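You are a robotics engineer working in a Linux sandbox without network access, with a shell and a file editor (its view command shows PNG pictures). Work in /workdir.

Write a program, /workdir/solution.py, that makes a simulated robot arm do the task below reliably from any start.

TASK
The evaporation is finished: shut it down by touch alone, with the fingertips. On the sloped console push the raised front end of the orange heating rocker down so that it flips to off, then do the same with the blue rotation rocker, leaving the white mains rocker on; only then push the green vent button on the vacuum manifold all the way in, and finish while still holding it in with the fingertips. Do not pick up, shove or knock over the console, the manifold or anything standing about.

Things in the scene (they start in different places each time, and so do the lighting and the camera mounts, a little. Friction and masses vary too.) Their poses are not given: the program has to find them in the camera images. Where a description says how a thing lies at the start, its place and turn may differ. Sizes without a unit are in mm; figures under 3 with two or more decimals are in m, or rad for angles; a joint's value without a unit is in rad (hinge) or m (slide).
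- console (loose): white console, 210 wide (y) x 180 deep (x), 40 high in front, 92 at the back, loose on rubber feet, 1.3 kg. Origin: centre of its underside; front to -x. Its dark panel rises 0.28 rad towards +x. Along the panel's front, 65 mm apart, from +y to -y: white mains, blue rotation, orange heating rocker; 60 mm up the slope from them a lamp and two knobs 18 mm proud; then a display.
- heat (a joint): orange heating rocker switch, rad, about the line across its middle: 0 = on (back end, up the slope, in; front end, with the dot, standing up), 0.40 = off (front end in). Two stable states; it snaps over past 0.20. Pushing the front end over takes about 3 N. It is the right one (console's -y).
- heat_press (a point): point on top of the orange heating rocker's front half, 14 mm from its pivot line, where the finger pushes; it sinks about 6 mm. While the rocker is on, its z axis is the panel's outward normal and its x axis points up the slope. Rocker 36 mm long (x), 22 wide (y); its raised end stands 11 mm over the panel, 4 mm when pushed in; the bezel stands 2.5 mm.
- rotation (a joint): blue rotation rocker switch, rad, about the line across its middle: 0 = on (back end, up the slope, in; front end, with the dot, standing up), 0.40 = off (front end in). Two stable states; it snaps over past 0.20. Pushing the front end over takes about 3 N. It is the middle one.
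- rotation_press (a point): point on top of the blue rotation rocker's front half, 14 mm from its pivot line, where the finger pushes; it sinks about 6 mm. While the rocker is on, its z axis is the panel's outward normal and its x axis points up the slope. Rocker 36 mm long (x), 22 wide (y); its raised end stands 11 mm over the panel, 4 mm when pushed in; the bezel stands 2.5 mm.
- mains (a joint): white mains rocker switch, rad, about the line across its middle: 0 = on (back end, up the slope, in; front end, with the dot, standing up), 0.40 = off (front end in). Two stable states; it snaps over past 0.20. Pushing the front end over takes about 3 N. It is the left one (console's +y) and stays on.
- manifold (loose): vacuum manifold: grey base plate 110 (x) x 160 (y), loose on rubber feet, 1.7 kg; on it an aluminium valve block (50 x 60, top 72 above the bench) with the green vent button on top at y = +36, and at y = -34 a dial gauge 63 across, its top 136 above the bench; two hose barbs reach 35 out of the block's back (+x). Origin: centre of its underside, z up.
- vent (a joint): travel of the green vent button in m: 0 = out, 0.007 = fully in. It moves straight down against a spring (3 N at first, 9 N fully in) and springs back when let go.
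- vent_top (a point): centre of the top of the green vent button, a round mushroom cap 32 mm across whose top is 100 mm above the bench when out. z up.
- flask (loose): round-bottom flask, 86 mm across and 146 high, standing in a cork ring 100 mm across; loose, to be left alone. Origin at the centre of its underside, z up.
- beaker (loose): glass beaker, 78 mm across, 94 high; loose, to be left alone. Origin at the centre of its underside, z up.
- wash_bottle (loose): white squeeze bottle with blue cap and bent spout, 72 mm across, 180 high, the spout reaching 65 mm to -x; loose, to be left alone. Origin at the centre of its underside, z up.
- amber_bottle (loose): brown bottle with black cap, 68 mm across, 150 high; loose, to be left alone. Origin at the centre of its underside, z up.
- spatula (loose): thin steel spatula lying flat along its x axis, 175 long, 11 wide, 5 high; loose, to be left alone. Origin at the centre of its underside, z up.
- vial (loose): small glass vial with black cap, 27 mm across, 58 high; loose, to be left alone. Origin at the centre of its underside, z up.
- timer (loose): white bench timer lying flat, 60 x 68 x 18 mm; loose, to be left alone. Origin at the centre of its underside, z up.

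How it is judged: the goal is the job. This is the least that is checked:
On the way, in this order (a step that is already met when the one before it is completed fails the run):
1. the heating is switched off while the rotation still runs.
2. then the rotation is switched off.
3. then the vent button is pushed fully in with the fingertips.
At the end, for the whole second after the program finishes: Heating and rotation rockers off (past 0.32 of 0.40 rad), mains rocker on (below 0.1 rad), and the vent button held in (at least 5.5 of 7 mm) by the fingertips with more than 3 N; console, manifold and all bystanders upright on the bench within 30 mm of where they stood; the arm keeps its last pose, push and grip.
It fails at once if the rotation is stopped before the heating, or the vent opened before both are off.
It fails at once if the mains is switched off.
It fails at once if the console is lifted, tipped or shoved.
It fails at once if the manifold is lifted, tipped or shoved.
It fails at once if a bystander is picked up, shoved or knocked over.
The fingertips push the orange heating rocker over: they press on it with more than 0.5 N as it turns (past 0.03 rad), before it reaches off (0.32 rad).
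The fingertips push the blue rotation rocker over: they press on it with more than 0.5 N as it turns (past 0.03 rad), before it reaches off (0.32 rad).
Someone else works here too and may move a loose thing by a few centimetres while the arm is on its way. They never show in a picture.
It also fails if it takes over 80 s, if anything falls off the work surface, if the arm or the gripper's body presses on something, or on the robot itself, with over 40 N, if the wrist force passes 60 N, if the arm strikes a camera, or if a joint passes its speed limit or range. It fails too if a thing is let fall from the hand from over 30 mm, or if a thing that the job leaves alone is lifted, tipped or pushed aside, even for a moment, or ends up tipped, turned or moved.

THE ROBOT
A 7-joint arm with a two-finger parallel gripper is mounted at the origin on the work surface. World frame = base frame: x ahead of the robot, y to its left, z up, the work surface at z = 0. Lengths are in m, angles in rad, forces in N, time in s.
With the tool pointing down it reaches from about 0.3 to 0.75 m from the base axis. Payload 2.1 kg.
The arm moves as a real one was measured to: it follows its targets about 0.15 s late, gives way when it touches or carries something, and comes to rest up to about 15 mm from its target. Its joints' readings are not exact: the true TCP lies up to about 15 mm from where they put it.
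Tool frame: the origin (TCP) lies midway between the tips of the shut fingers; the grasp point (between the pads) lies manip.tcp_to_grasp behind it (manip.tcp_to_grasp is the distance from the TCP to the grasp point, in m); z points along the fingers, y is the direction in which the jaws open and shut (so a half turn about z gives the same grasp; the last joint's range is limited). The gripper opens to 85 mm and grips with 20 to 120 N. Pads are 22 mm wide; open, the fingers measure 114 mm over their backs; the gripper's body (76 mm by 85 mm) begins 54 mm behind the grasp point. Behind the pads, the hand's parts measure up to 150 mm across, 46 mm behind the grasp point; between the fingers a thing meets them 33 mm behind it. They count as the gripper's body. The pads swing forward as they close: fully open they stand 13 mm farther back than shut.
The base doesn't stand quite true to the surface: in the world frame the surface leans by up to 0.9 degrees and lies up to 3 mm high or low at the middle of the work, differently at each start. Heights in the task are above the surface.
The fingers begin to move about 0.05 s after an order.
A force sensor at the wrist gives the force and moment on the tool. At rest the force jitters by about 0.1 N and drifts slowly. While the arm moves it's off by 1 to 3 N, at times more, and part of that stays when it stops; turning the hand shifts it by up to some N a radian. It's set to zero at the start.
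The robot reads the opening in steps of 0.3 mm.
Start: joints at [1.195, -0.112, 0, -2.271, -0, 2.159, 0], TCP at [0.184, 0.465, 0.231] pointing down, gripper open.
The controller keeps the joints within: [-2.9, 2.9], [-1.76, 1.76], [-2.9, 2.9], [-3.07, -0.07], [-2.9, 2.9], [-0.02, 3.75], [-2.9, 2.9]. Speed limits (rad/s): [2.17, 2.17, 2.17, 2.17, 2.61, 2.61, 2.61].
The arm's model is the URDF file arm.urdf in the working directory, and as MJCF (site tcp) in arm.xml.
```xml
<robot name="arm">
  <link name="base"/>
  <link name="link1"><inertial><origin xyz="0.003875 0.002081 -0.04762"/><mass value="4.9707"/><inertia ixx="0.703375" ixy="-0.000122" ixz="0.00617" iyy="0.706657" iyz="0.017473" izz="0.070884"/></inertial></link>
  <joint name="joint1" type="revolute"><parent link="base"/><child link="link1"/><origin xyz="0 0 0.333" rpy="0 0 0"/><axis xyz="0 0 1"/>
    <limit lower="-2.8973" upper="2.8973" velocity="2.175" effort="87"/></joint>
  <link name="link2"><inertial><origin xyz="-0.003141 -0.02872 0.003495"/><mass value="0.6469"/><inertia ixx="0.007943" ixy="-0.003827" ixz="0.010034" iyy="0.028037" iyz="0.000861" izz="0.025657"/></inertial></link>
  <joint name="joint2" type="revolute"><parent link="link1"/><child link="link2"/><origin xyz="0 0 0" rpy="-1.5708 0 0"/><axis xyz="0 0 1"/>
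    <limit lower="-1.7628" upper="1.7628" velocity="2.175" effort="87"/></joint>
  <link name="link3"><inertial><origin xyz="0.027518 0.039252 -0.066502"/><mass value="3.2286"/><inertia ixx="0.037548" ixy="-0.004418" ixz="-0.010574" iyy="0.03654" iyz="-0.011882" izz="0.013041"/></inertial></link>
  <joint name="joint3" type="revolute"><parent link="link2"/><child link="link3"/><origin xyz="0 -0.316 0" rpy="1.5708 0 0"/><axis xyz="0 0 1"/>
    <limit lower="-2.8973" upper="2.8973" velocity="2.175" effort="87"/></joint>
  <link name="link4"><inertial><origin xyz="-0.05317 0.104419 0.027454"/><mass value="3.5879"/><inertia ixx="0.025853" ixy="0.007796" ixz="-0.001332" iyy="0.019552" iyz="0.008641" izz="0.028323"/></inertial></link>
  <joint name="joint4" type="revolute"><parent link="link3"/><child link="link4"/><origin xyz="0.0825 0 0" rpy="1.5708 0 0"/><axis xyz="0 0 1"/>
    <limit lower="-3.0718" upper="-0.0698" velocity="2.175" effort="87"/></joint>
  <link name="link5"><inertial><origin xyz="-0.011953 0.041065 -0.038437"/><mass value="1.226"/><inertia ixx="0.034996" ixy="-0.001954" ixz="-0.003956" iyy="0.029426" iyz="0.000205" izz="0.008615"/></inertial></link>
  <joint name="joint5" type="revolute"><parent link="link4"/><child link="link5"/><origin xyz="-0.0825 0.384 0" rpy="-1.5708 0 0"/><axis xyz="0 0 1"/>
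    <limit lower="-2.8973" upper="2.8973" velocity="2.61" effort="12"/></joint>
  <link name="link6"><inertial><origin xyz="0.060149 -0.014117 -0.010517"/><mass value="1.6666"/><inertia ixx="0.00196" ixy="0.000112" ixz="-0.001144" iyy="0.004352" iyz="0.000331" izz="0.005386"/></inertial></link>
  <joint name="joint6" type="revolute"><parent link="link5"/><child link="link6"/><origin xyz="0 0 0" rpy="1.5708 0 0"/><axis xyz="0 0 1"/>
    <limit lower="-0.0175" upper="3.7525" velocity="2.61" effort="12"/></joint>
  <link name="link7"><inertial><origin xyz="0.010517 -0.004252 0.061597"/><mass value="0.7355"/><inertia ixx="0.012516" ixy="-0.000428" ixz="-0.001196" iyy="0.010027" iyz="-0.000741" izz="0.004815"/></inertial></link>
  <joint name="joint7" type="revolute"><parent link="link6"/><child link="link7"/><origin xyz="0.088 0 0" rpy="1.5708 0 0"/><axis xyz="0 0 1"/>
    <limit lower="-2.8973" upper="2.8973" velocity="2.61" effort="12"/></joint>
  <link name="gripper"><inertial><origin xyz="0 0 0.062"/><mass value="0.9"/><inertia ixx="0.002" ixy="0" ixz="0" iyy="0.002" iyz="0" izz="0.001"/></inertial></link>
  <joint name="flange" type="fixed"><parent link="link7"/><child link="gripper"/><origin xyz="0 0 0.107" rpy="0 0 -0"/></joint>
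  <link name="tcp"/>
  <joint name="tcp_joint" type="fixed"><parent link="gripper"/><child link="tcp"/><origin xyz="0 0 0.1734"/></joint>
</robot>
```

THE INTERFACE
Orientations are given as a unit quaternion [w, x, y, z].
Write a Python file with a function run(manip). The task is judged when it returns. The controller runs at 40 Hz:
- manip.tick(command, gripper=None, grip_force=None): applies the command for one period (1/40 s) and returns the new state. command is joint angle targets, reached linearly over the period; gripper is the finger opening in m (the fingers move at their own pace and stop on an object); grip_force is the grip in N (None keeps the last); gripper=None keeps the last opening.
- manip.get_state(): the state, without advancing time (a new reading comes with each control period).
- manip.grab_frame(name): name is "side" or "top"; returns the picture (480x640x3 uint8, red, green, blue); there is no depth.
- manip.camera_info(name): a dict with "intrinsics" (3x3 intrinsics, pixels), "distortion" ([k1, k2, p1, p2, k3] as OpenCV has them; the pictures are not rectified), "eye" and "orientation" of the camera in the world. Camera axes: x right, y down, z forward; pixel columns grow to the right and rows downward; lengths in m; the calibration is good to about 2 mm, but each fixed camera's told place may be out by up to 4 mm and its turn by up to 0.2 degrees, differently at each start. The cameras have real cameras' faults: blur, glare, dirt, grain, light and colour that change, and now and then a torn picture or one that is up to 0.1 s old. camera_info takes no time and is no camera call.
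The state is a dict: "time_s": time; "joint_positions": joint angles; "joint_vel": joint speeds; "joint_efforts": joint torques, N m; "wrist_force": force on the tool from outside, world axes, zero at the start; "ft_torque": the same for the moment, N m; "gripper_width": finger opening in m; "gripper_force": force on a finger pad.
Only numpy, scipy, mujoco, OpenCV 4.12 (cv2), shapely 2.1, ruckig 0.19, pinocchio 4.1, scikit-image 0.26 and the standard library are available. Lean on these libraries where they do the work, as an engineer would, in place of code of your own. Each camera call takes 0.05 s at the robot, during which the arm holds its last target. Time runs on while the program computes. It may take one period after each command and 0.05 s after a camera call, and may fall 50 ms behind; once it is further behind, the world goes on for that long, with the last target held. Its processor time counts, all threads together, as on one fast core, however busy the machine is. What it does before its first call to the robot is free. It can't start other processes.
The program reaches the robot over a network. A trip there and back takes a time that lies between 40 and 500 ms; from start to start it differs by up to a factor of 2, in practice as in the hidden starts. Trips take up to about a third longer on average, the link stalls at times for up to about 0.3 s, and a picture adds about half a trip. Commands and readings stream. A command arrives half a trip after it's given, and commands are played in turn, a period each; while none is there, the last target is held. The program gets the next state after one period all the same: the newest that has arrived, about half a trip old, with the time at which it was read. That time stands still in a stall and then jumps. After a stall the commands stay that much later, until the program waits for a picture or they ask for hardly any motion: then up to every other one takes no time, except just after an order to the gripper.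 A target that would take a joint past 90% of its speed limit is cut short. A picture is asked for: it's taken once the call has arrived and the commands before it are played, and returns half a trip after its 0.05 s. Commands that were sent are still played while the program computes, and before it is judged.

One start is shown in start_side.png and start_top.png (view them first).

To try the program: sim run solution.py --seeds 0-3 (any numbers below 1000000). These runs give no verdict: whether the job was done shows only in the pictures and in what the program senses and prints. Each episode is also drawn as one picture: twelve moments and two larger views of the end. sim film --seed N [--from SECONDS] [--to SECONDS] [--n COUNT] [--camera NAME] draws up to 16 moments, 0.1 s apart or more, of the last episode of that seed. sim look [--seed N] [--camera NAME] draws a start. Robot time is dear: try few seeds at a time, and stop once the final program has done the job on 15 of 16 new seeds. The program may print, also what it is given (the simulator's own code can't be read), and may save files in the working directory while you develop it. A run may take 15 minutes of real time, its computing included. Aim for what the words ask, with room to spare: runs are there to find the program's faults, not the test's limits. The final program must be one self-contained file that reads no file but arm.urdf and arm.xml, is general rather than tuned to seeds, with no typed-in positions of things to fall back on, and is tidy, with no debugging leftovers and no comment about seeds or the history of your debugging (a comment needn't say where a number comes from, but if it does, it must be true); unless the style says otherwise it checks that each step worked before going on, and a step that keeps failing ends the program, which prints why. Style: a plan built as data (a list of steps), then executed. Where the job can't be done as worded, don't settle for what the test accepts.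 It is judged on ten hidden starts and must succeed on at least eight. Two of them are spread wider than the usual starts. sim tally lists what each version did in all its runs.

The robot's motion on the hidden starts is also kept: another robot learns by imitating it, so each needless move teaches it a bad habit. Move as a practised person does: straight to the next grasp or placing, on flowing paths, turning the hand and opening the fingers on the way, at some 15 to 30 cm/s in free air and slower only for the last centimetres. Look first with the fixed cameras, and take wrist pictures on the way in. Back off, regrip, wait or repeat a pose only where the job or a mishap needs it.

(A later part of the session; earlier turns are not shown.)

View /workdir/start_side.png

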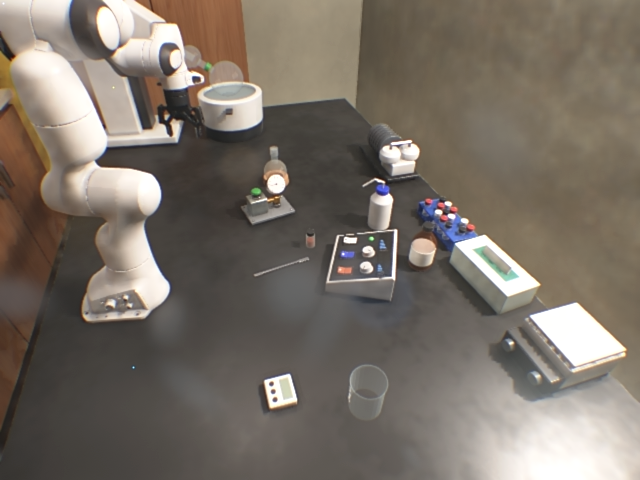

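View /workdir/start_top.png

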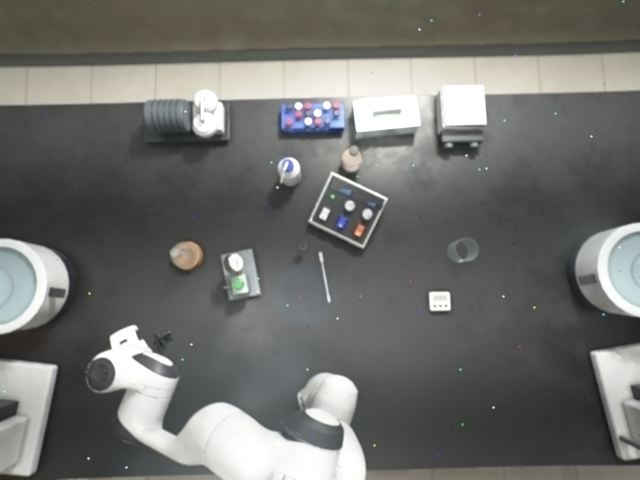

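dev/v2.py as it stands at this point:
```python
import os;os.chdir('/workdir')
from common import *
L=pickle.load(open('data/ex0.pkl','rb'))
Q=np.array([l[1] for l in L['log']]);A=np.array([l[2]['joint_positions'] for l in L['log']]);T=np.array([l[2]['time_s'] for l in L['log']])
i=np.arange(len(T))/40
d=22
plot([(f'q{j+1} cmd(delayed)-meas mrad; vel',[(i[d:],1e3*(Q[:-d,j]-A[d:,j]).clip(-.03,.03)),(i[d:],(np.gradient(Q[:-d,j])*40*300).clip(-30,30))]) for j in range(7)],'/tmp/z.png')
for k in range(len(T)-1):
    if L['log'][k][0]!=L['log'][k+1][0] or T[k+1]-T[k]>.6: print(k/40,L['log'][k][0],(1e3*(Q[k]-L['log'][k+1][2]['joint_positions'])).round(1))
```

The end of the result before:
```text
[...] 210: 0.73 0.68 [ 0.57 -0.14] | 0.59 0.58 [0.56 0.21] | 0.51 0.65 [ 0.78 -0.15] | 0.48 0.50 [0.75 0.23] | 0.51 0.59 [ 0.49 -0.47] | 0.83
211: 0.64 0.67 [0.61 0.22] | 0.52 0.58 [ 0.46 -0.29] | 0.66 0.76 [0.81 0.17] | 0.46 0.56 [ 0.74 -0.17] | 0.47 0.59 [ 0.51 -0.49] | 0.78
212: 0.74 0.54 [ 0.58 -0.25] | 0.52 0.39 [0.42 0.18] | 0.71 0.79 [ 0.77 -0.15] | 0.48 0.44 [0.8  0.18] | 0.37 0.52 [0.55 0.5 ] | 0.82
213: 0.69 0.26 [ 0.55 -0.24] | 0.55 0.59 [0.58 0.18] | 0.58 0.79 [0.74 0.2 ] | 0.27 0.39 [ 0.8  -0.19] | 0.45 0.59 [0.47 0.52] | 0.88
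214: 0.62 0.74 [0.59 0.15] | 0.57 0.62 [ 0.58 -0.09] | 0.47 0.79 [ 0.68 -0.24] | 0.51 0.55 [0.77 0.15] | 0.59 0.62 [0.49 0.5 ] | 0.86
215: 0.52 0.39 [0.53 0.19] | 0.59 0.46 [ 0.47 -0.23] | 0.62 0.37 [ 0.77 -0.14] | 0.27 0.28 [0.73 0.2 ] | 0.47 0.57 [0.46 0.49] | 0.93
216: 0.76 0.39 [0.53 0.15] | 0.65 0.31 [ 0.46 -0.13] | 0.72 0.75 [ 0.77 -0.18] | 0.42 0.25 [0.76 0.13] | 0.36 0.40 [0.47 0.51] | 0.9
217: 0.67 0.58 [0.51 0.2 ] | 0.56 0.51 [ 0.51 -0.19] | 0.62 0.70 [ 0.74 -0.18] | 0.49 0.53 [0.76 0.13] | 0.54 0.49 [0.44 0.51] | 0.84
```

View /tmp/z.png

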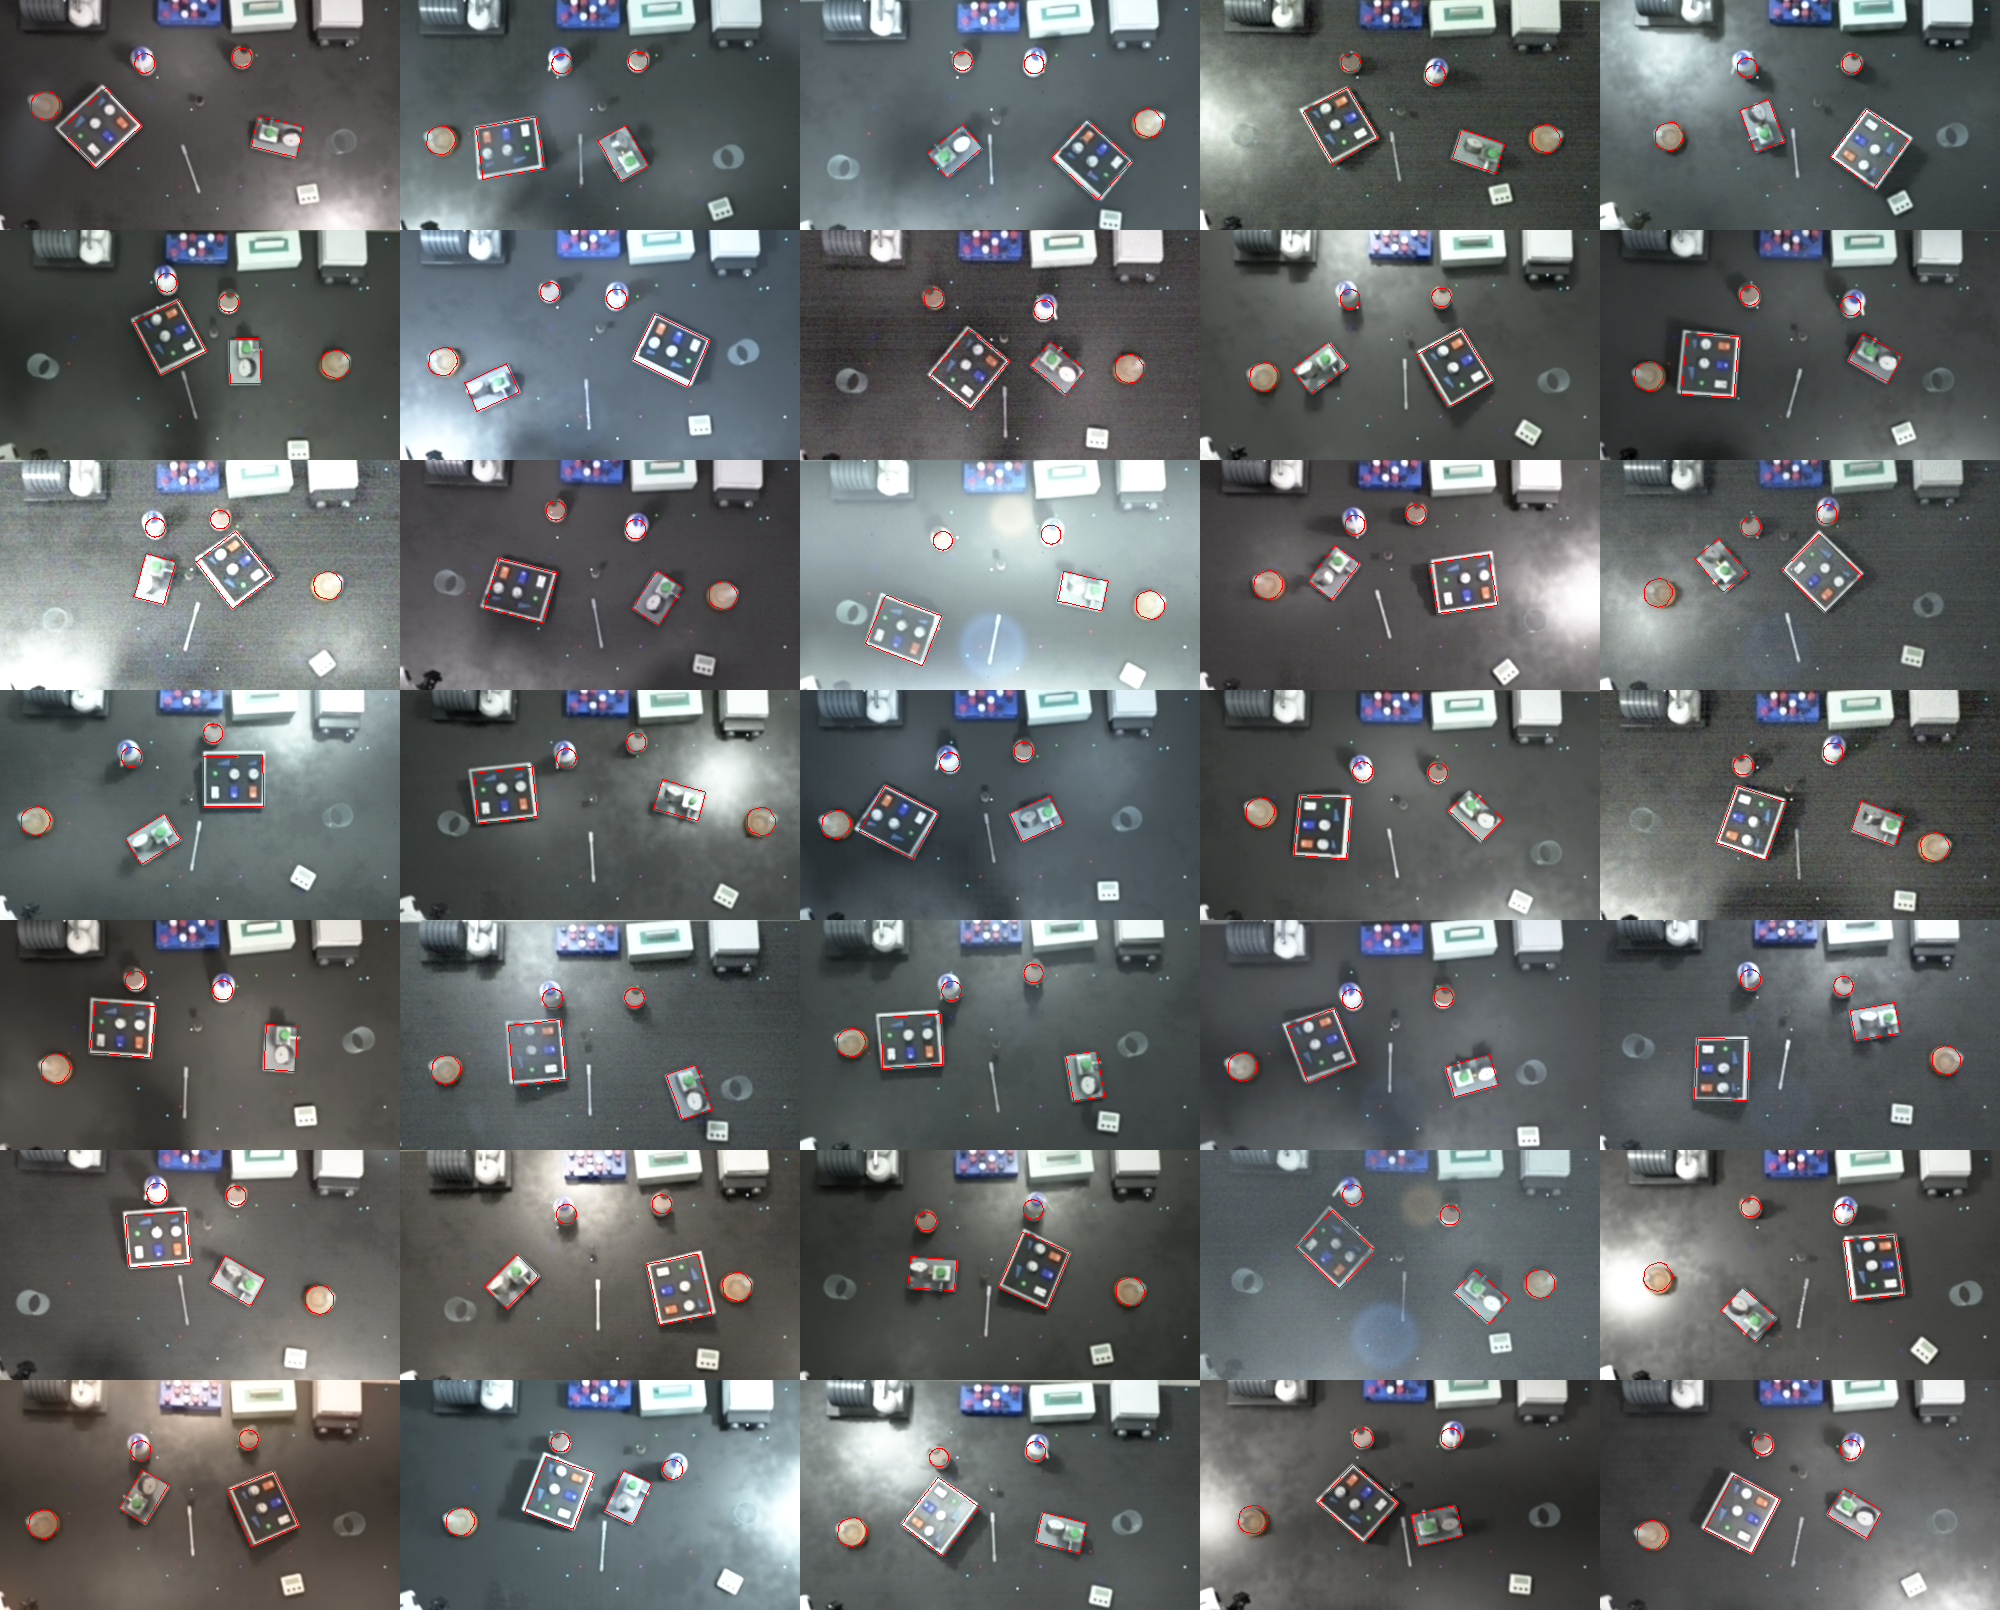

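```bash
cd /workdir; md5sum solution.py; for r in 104 300-303 304-307; do sim run solution.py --seeds $r | grep -v -e drawn -e printed: ; done
```

```text
ac9b3933ba25e08bb82855e2abaa7cfa  solution.py
seed 104: ran (17.79 s, 0.51 s of it while the program computed)
  peaks (forces smoothed over 0.04 s; joint_speed as a share of its limit): {'wrist_N': 14.94, 'joint_speed': 0.3}
    Heating and rotation are off, and the vent is held in.
1 run
seed 300: ran (19.27 s, 0.36 s of it while the program computed)
  peaks (forces smoothed over 0.04 s; joint_speed as a share of its limit): {'wrist_N': 15.3, 'joint_speed': 0.33}
    Heating and rotation are off, and the vent is held in.
seed 301: ran (19.31 s, 0.31 s of it while the program computed)
  peaks (forces smoothed over 0.04 s; joint_speed as a share of its limit): {'wrist_N': 16.64, 'joint_speed': 0.58}
    Heating and rotation are off, and the vent is held in.
seed 302: ran (20.47 s, 0.43 s of it while the program computed)
  peaks (forces smoothed over 0.04 s; joint_speed as a share of its limit): {'wrist_N': 14.49, 'joint_speed': 0.39}
    Heating and rotation are off, and the vent is held in.
seed 303: ran (21.07 s, 0.4 s of it while the program computed)
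  peaks (forces smoothed over 0.04 s; joint_speed as a share of its limit): {'wrist_N': 17.91, 'joint_speed': 0.39}
    Heating and rotation are off, and the vent is held in.
4 run
seed 304: ran (17.89 s, 0.32 s of it while the program computed)
  peaks (forces smoothed over 0.04 s; joint_speed as a share of its limit): {'wrist_N': 15.88, 'joint_speed': 0.37}
    Heating and rotation are off, and the vent is held in.
seed 305: ran (18.65 s, 0.37 s of it while the program computed)
  peaks (forces smoothed over 0.04 s; joint_speed as a share of its limit): {'wrist_N': 16.08, 'joint_speed': 0.49}
    Heating and rotation are off, and the vent is held in.
seed 306: ran (17.12 s, 0.32 s of it while the program computed)
  peaks (forces smoothed over 0.04 s; joint_speed as a share of its limit): {'wrist_N': 14.29, 'joint_speed': 0.29}
    Heating and rotation are off, and the vent is held in.
seed 307: ran (19.56 s, 0.31 s of it while the program computed)
  peaks (forces smoothed over 0.04 s; joint_speed as a share of its limit): {'wrist_N': 16.36, 'joint_speed': 0.56}
    Heating and rotation are off, and the vent is held in.
4 run
```

```bash
cd /workdir; for r in 308-311 312-315; do sim run solution.py --seeds $r | grep -v -e drawn -e printed: ; done; sim tally | tail -30
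sim film --seed 300 --n 2 --camera top
```

```text
seed 308: ran (20.38 s, 0.31 s of it while the program computed)
  peaks (forces smoothed over 0.04 s; joint_speed as a share of its limit): {'wrist_N': 15.49, 'joint_speed': 0.42}
    Heating and rotation are off, and the vent is held in.
seed 309: ran (17.21 s, 0.25 s of it while the program computed)
  peaks (forces smoothed over 0.04 s; joint_speed as a share of its limit): {'wrist_N': 15.35, 'joint_speed': 0.32}
    Heating and rotation are off, and the vent is held in.
seed 310: ran (17.7 s, 0.33 s of it while the program computed)
  peaks (forces smoothed over 0.04 s; joint_speed as a share of its limit): {'wrist_N': 14.72, 'joint_speed': 0.32}
    Heating and rotation are off, and the vent is held in.
seed 311: ran (17.69 s, 0.32 s of it while the program computed)
  peaks (forces smoothed over 0.04 s; joint_speed as a share of its limit): {'wrist_N': 13.9, 'joint_speed': 0.45}
    Heating and rotation are off, and the vent is held in.
4 run
seed 312: ran (18.72 s, 0.53 s of it while the program computed)
  peaks (forces smoothed over 0.04 s; joint_speed as a share of its limit): {'wrist_N': 15.06, 'joint_speed': 0.49}
    Heating and rotation are off, and the vent is held in.
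seed 313: ran (17.7 s, 0.72 s of it while the program computed)
  peaks (forces smoothed over 0.04 s; joint_speed as a share of its limit): {'wrist_N': 14.41, 'joint_speed': 0.3}
    Heating and rotation are off, and the vent is held in.
seed 314: ran (20.31 s, 0.66 s of it while the program computed)
  peaks (forces smoothed over 0.04 s; joint_speed as a share of its limit): {'wrist_N': 14.6, 'joint_speed': 0.47}
    Heating and rotation are off, and the vent is held in.
seed 315: ran (18.09 s, 0.43 s of it while the program computed)
  peaks (forces smoothed over 0.04 s; joint_speed as a share of its limit): {'wrist_N': 13.85, 'joint_speed': 0.62}
    Heating and rotation are off, and the vent is held in.
4 run
version 1, dev/capture.py: 2 runs, on seeds 0-1; peak wrist force 0 N, highest fall 0 mm, largest shift of a thing to be left alone 0 mm
version 2, dev/capture.py: 33 runs, on seeds 2-15,104,200-217; peak wrist force 0 N, highest fall 0 mm, largest shift of a thing to be left alone 0 mm
version 3, dev/explore.py: 1 runs, on seeds 0; peak wrist force 2 N, highest fall 0 mm, largest shift of a thing to be left alone 4 mm
version 4, dev/logged.py: 1 runs, on seeds 0; peak wrist force 27 N, highest fall 0 mm, largest shift of a thing to be left alone 0 mm
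version 5, dev/logged.py: 4 runs, on seeds 1-4; peak wrist force 16 N, highest fall 0 mm, largest shift of a thing to be left alone 0 mm
version 6, dev/logged.py: 5 runs, on seeds 5-7,9,11; peak wrist force 17 N, highest fall 0 mm, largest shift of a thing to be left alone 0 mm
version 7, dev/fault.py: 1 runs, on seeds 8; peak wrist force 15 N, highest fall 0 mm, largest shift of a thing to be left alone 0 mm
version 8, dev/fault.py: 1 runs, on seeds 10; peak wrist force 17 N, highest fall 0 mm, largest shift of a thing to be left alone 0 mm
version 9, dev/fault.py: 1 runs, on seeds 12; peak wrist force 14 N, highest fall 0 mm, largest shift of a thing to be left alone 0 mm
version 10, dev/fault.py: 1 runs, on seeds 13; peak wrist force 15 N, highest fall 0 mm, largest shift of a thing to be left alone 0 mm
version 11, solution.py: 8 runs, on seeds 100-107; peak wrist force 18 N, highest fall 0 mm, largest shift of a thing to be left alone 0 mm
version 12, solution.py as it stands: 17 runs, on seeds 104,300-315; peak wrist force 18 N, highest fall 0 mm, largest shift of a thing to be left alone 0 mm
picture: /workdir/pics/part_1_300.png
```

```bash
cd /workdir; python - <<'E'
import cv2,glob,numpy as np
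T=[]
for s in range(300,316):
    im=cv2.imread(glob.glob(f'pics/film_*_{s}.png')[0])[675:,600:]
    z=im[140:360,200:420].astype('f4');z=(255*(z/np.percentile(z,99.5)).clip(0,1)**.85).astype('u1')
    z=cv2.resize(z,(495,495),interpolation=cv2.INTER_CUBIC);cv2.putText(z,str(s),(5,20),0,.7,(0,255,255),2);T.append(z)
cv2.imwrite('/tmp/z.png',np.vstack([np.hstack(T[i:i+4]) for i in range(0,16,4)]))
E
md5sum solution.py; grep -n -i -E 'seed|debug|print\(' solution.py
```

View /tmp/z.png

```text
ac9b3933ba25e08bb82855e2abaa7cfa  solution.py
221:    def footprint(self, pose):
586:            taken |= model.footprint(fits[name][0][0]).buffer(15 * MM)
622:            print(f"The arm hides the {name}; going by where it was last seen.")
629:        print(f"The {name} was moved by {np.linalg.norm((now - pose)[:2]) / MM:.0f} mm.")
951:                print(f"{step.title}: {reason}")
984:            print(f"Stopped: the step '{step.title}' failed.")
986:    print("Heating and rotation are off, and the vent is held in.")
```

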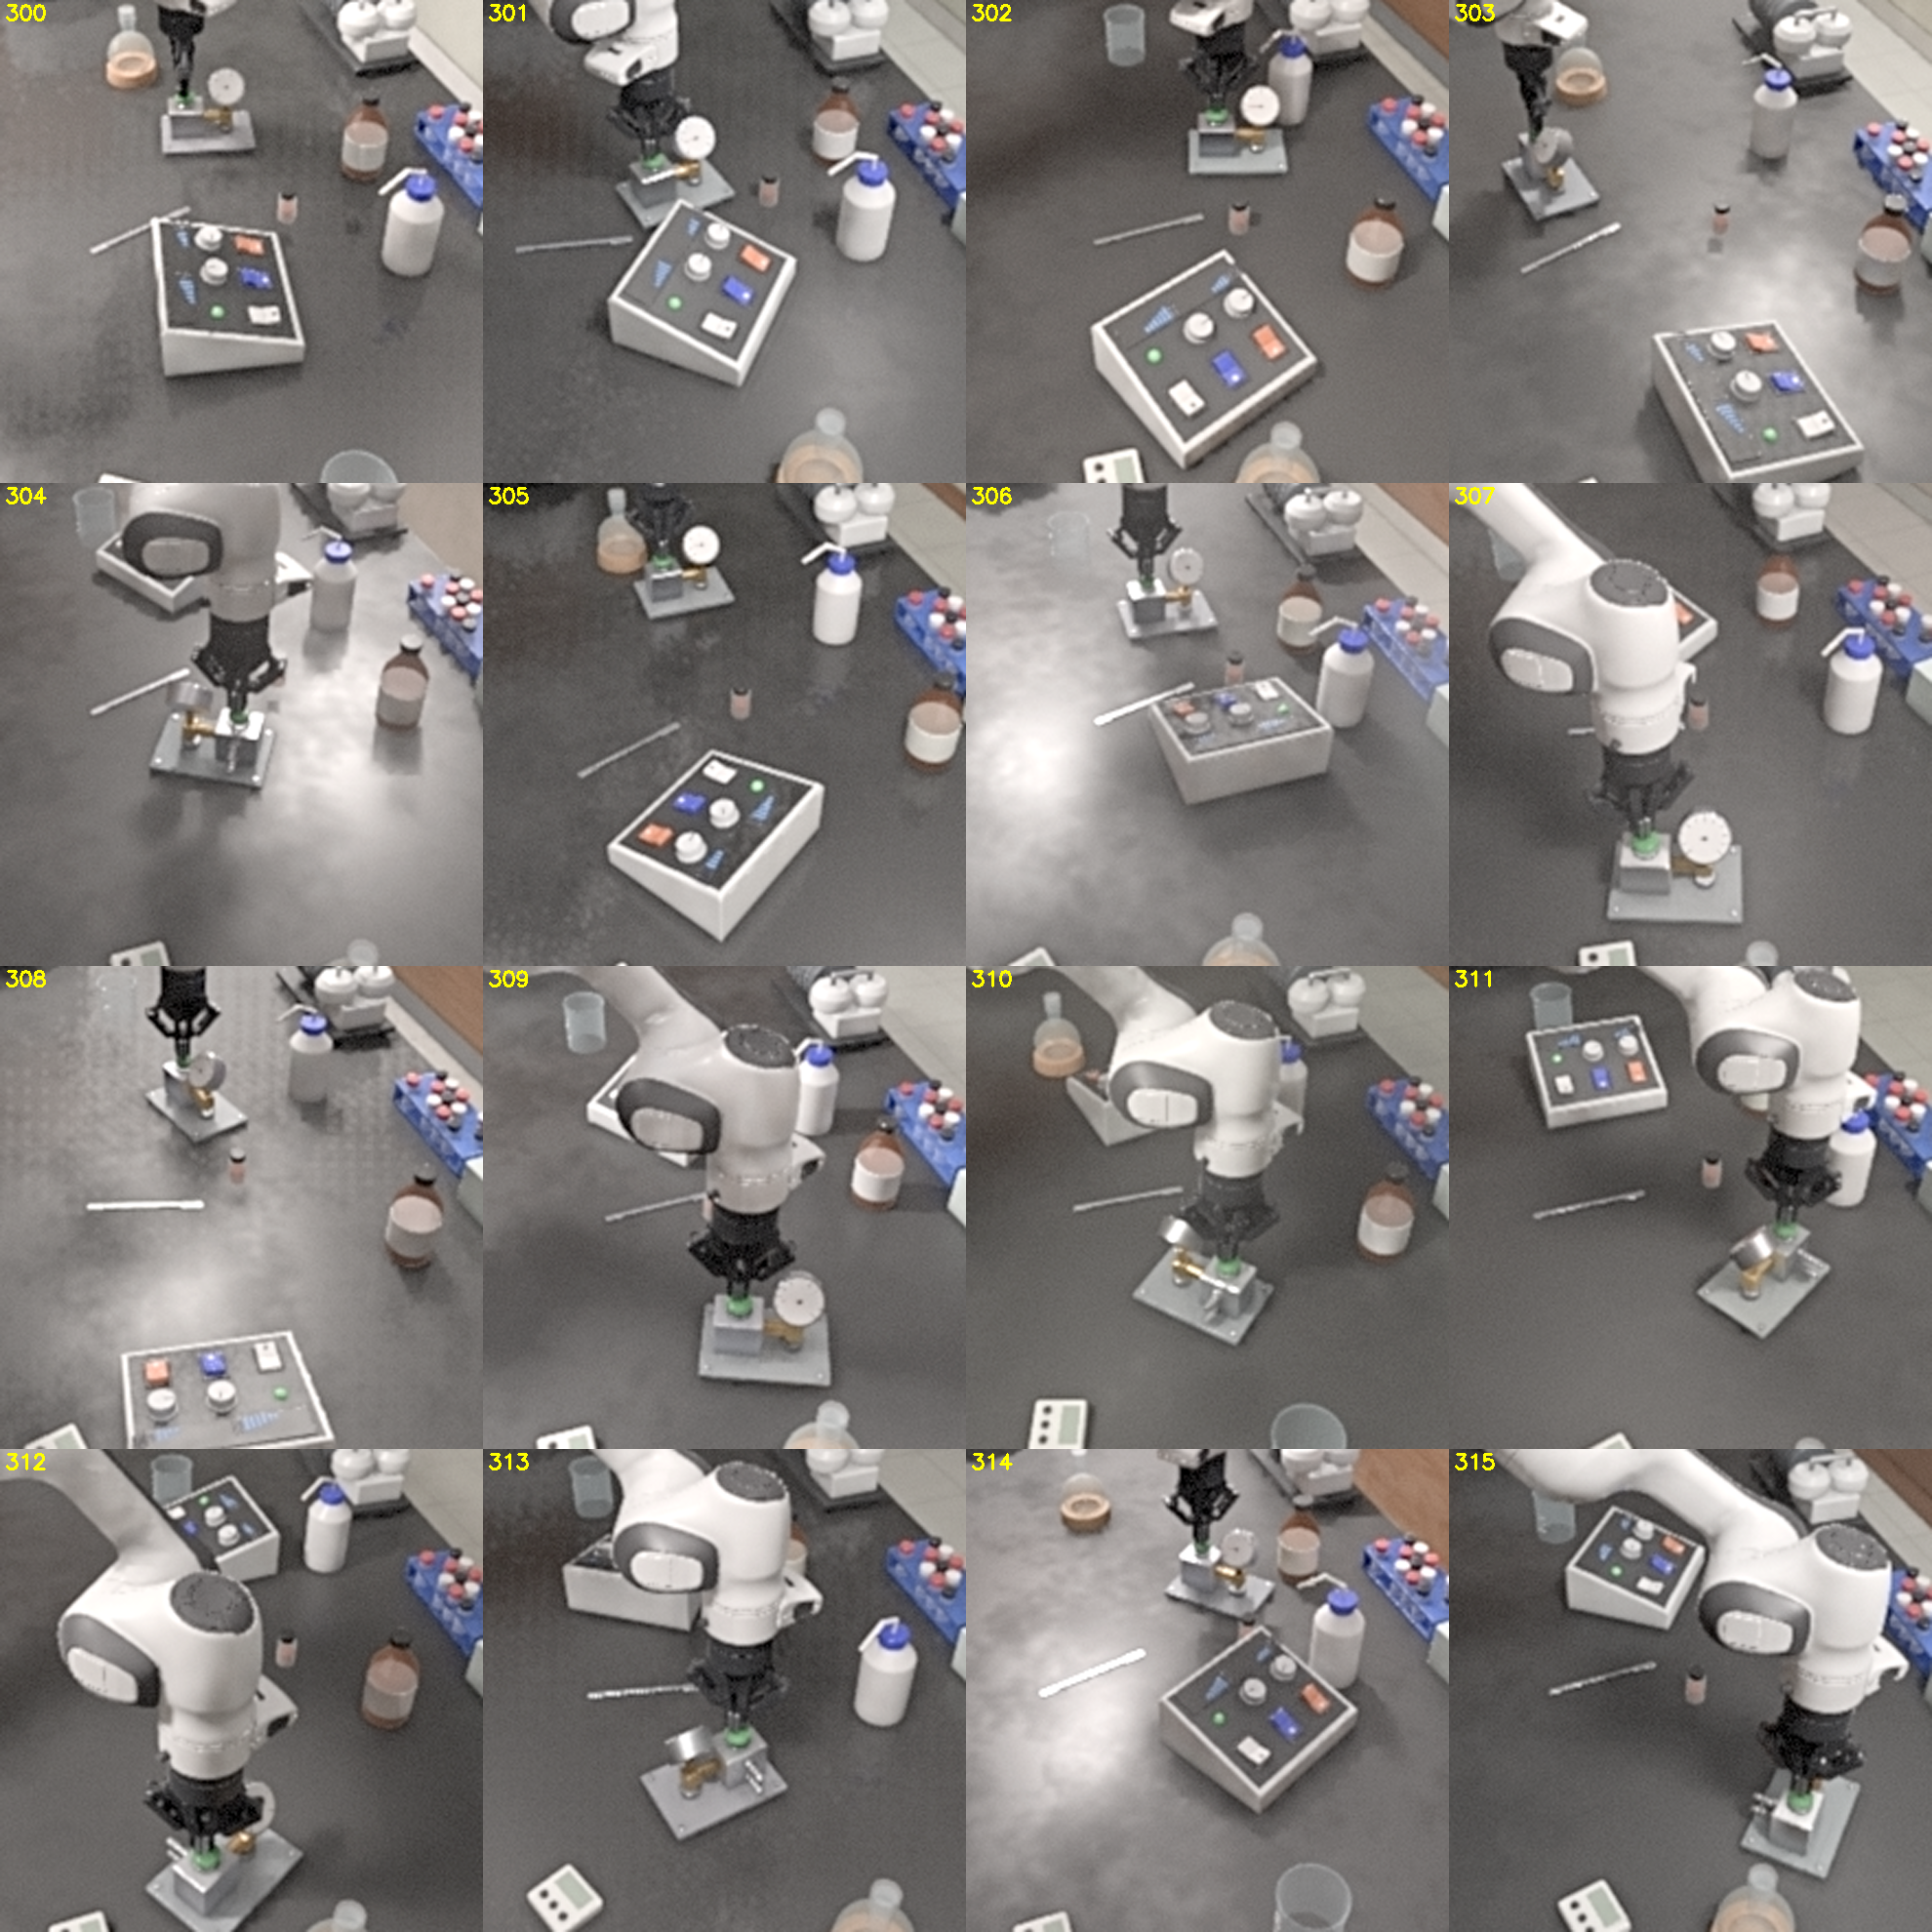

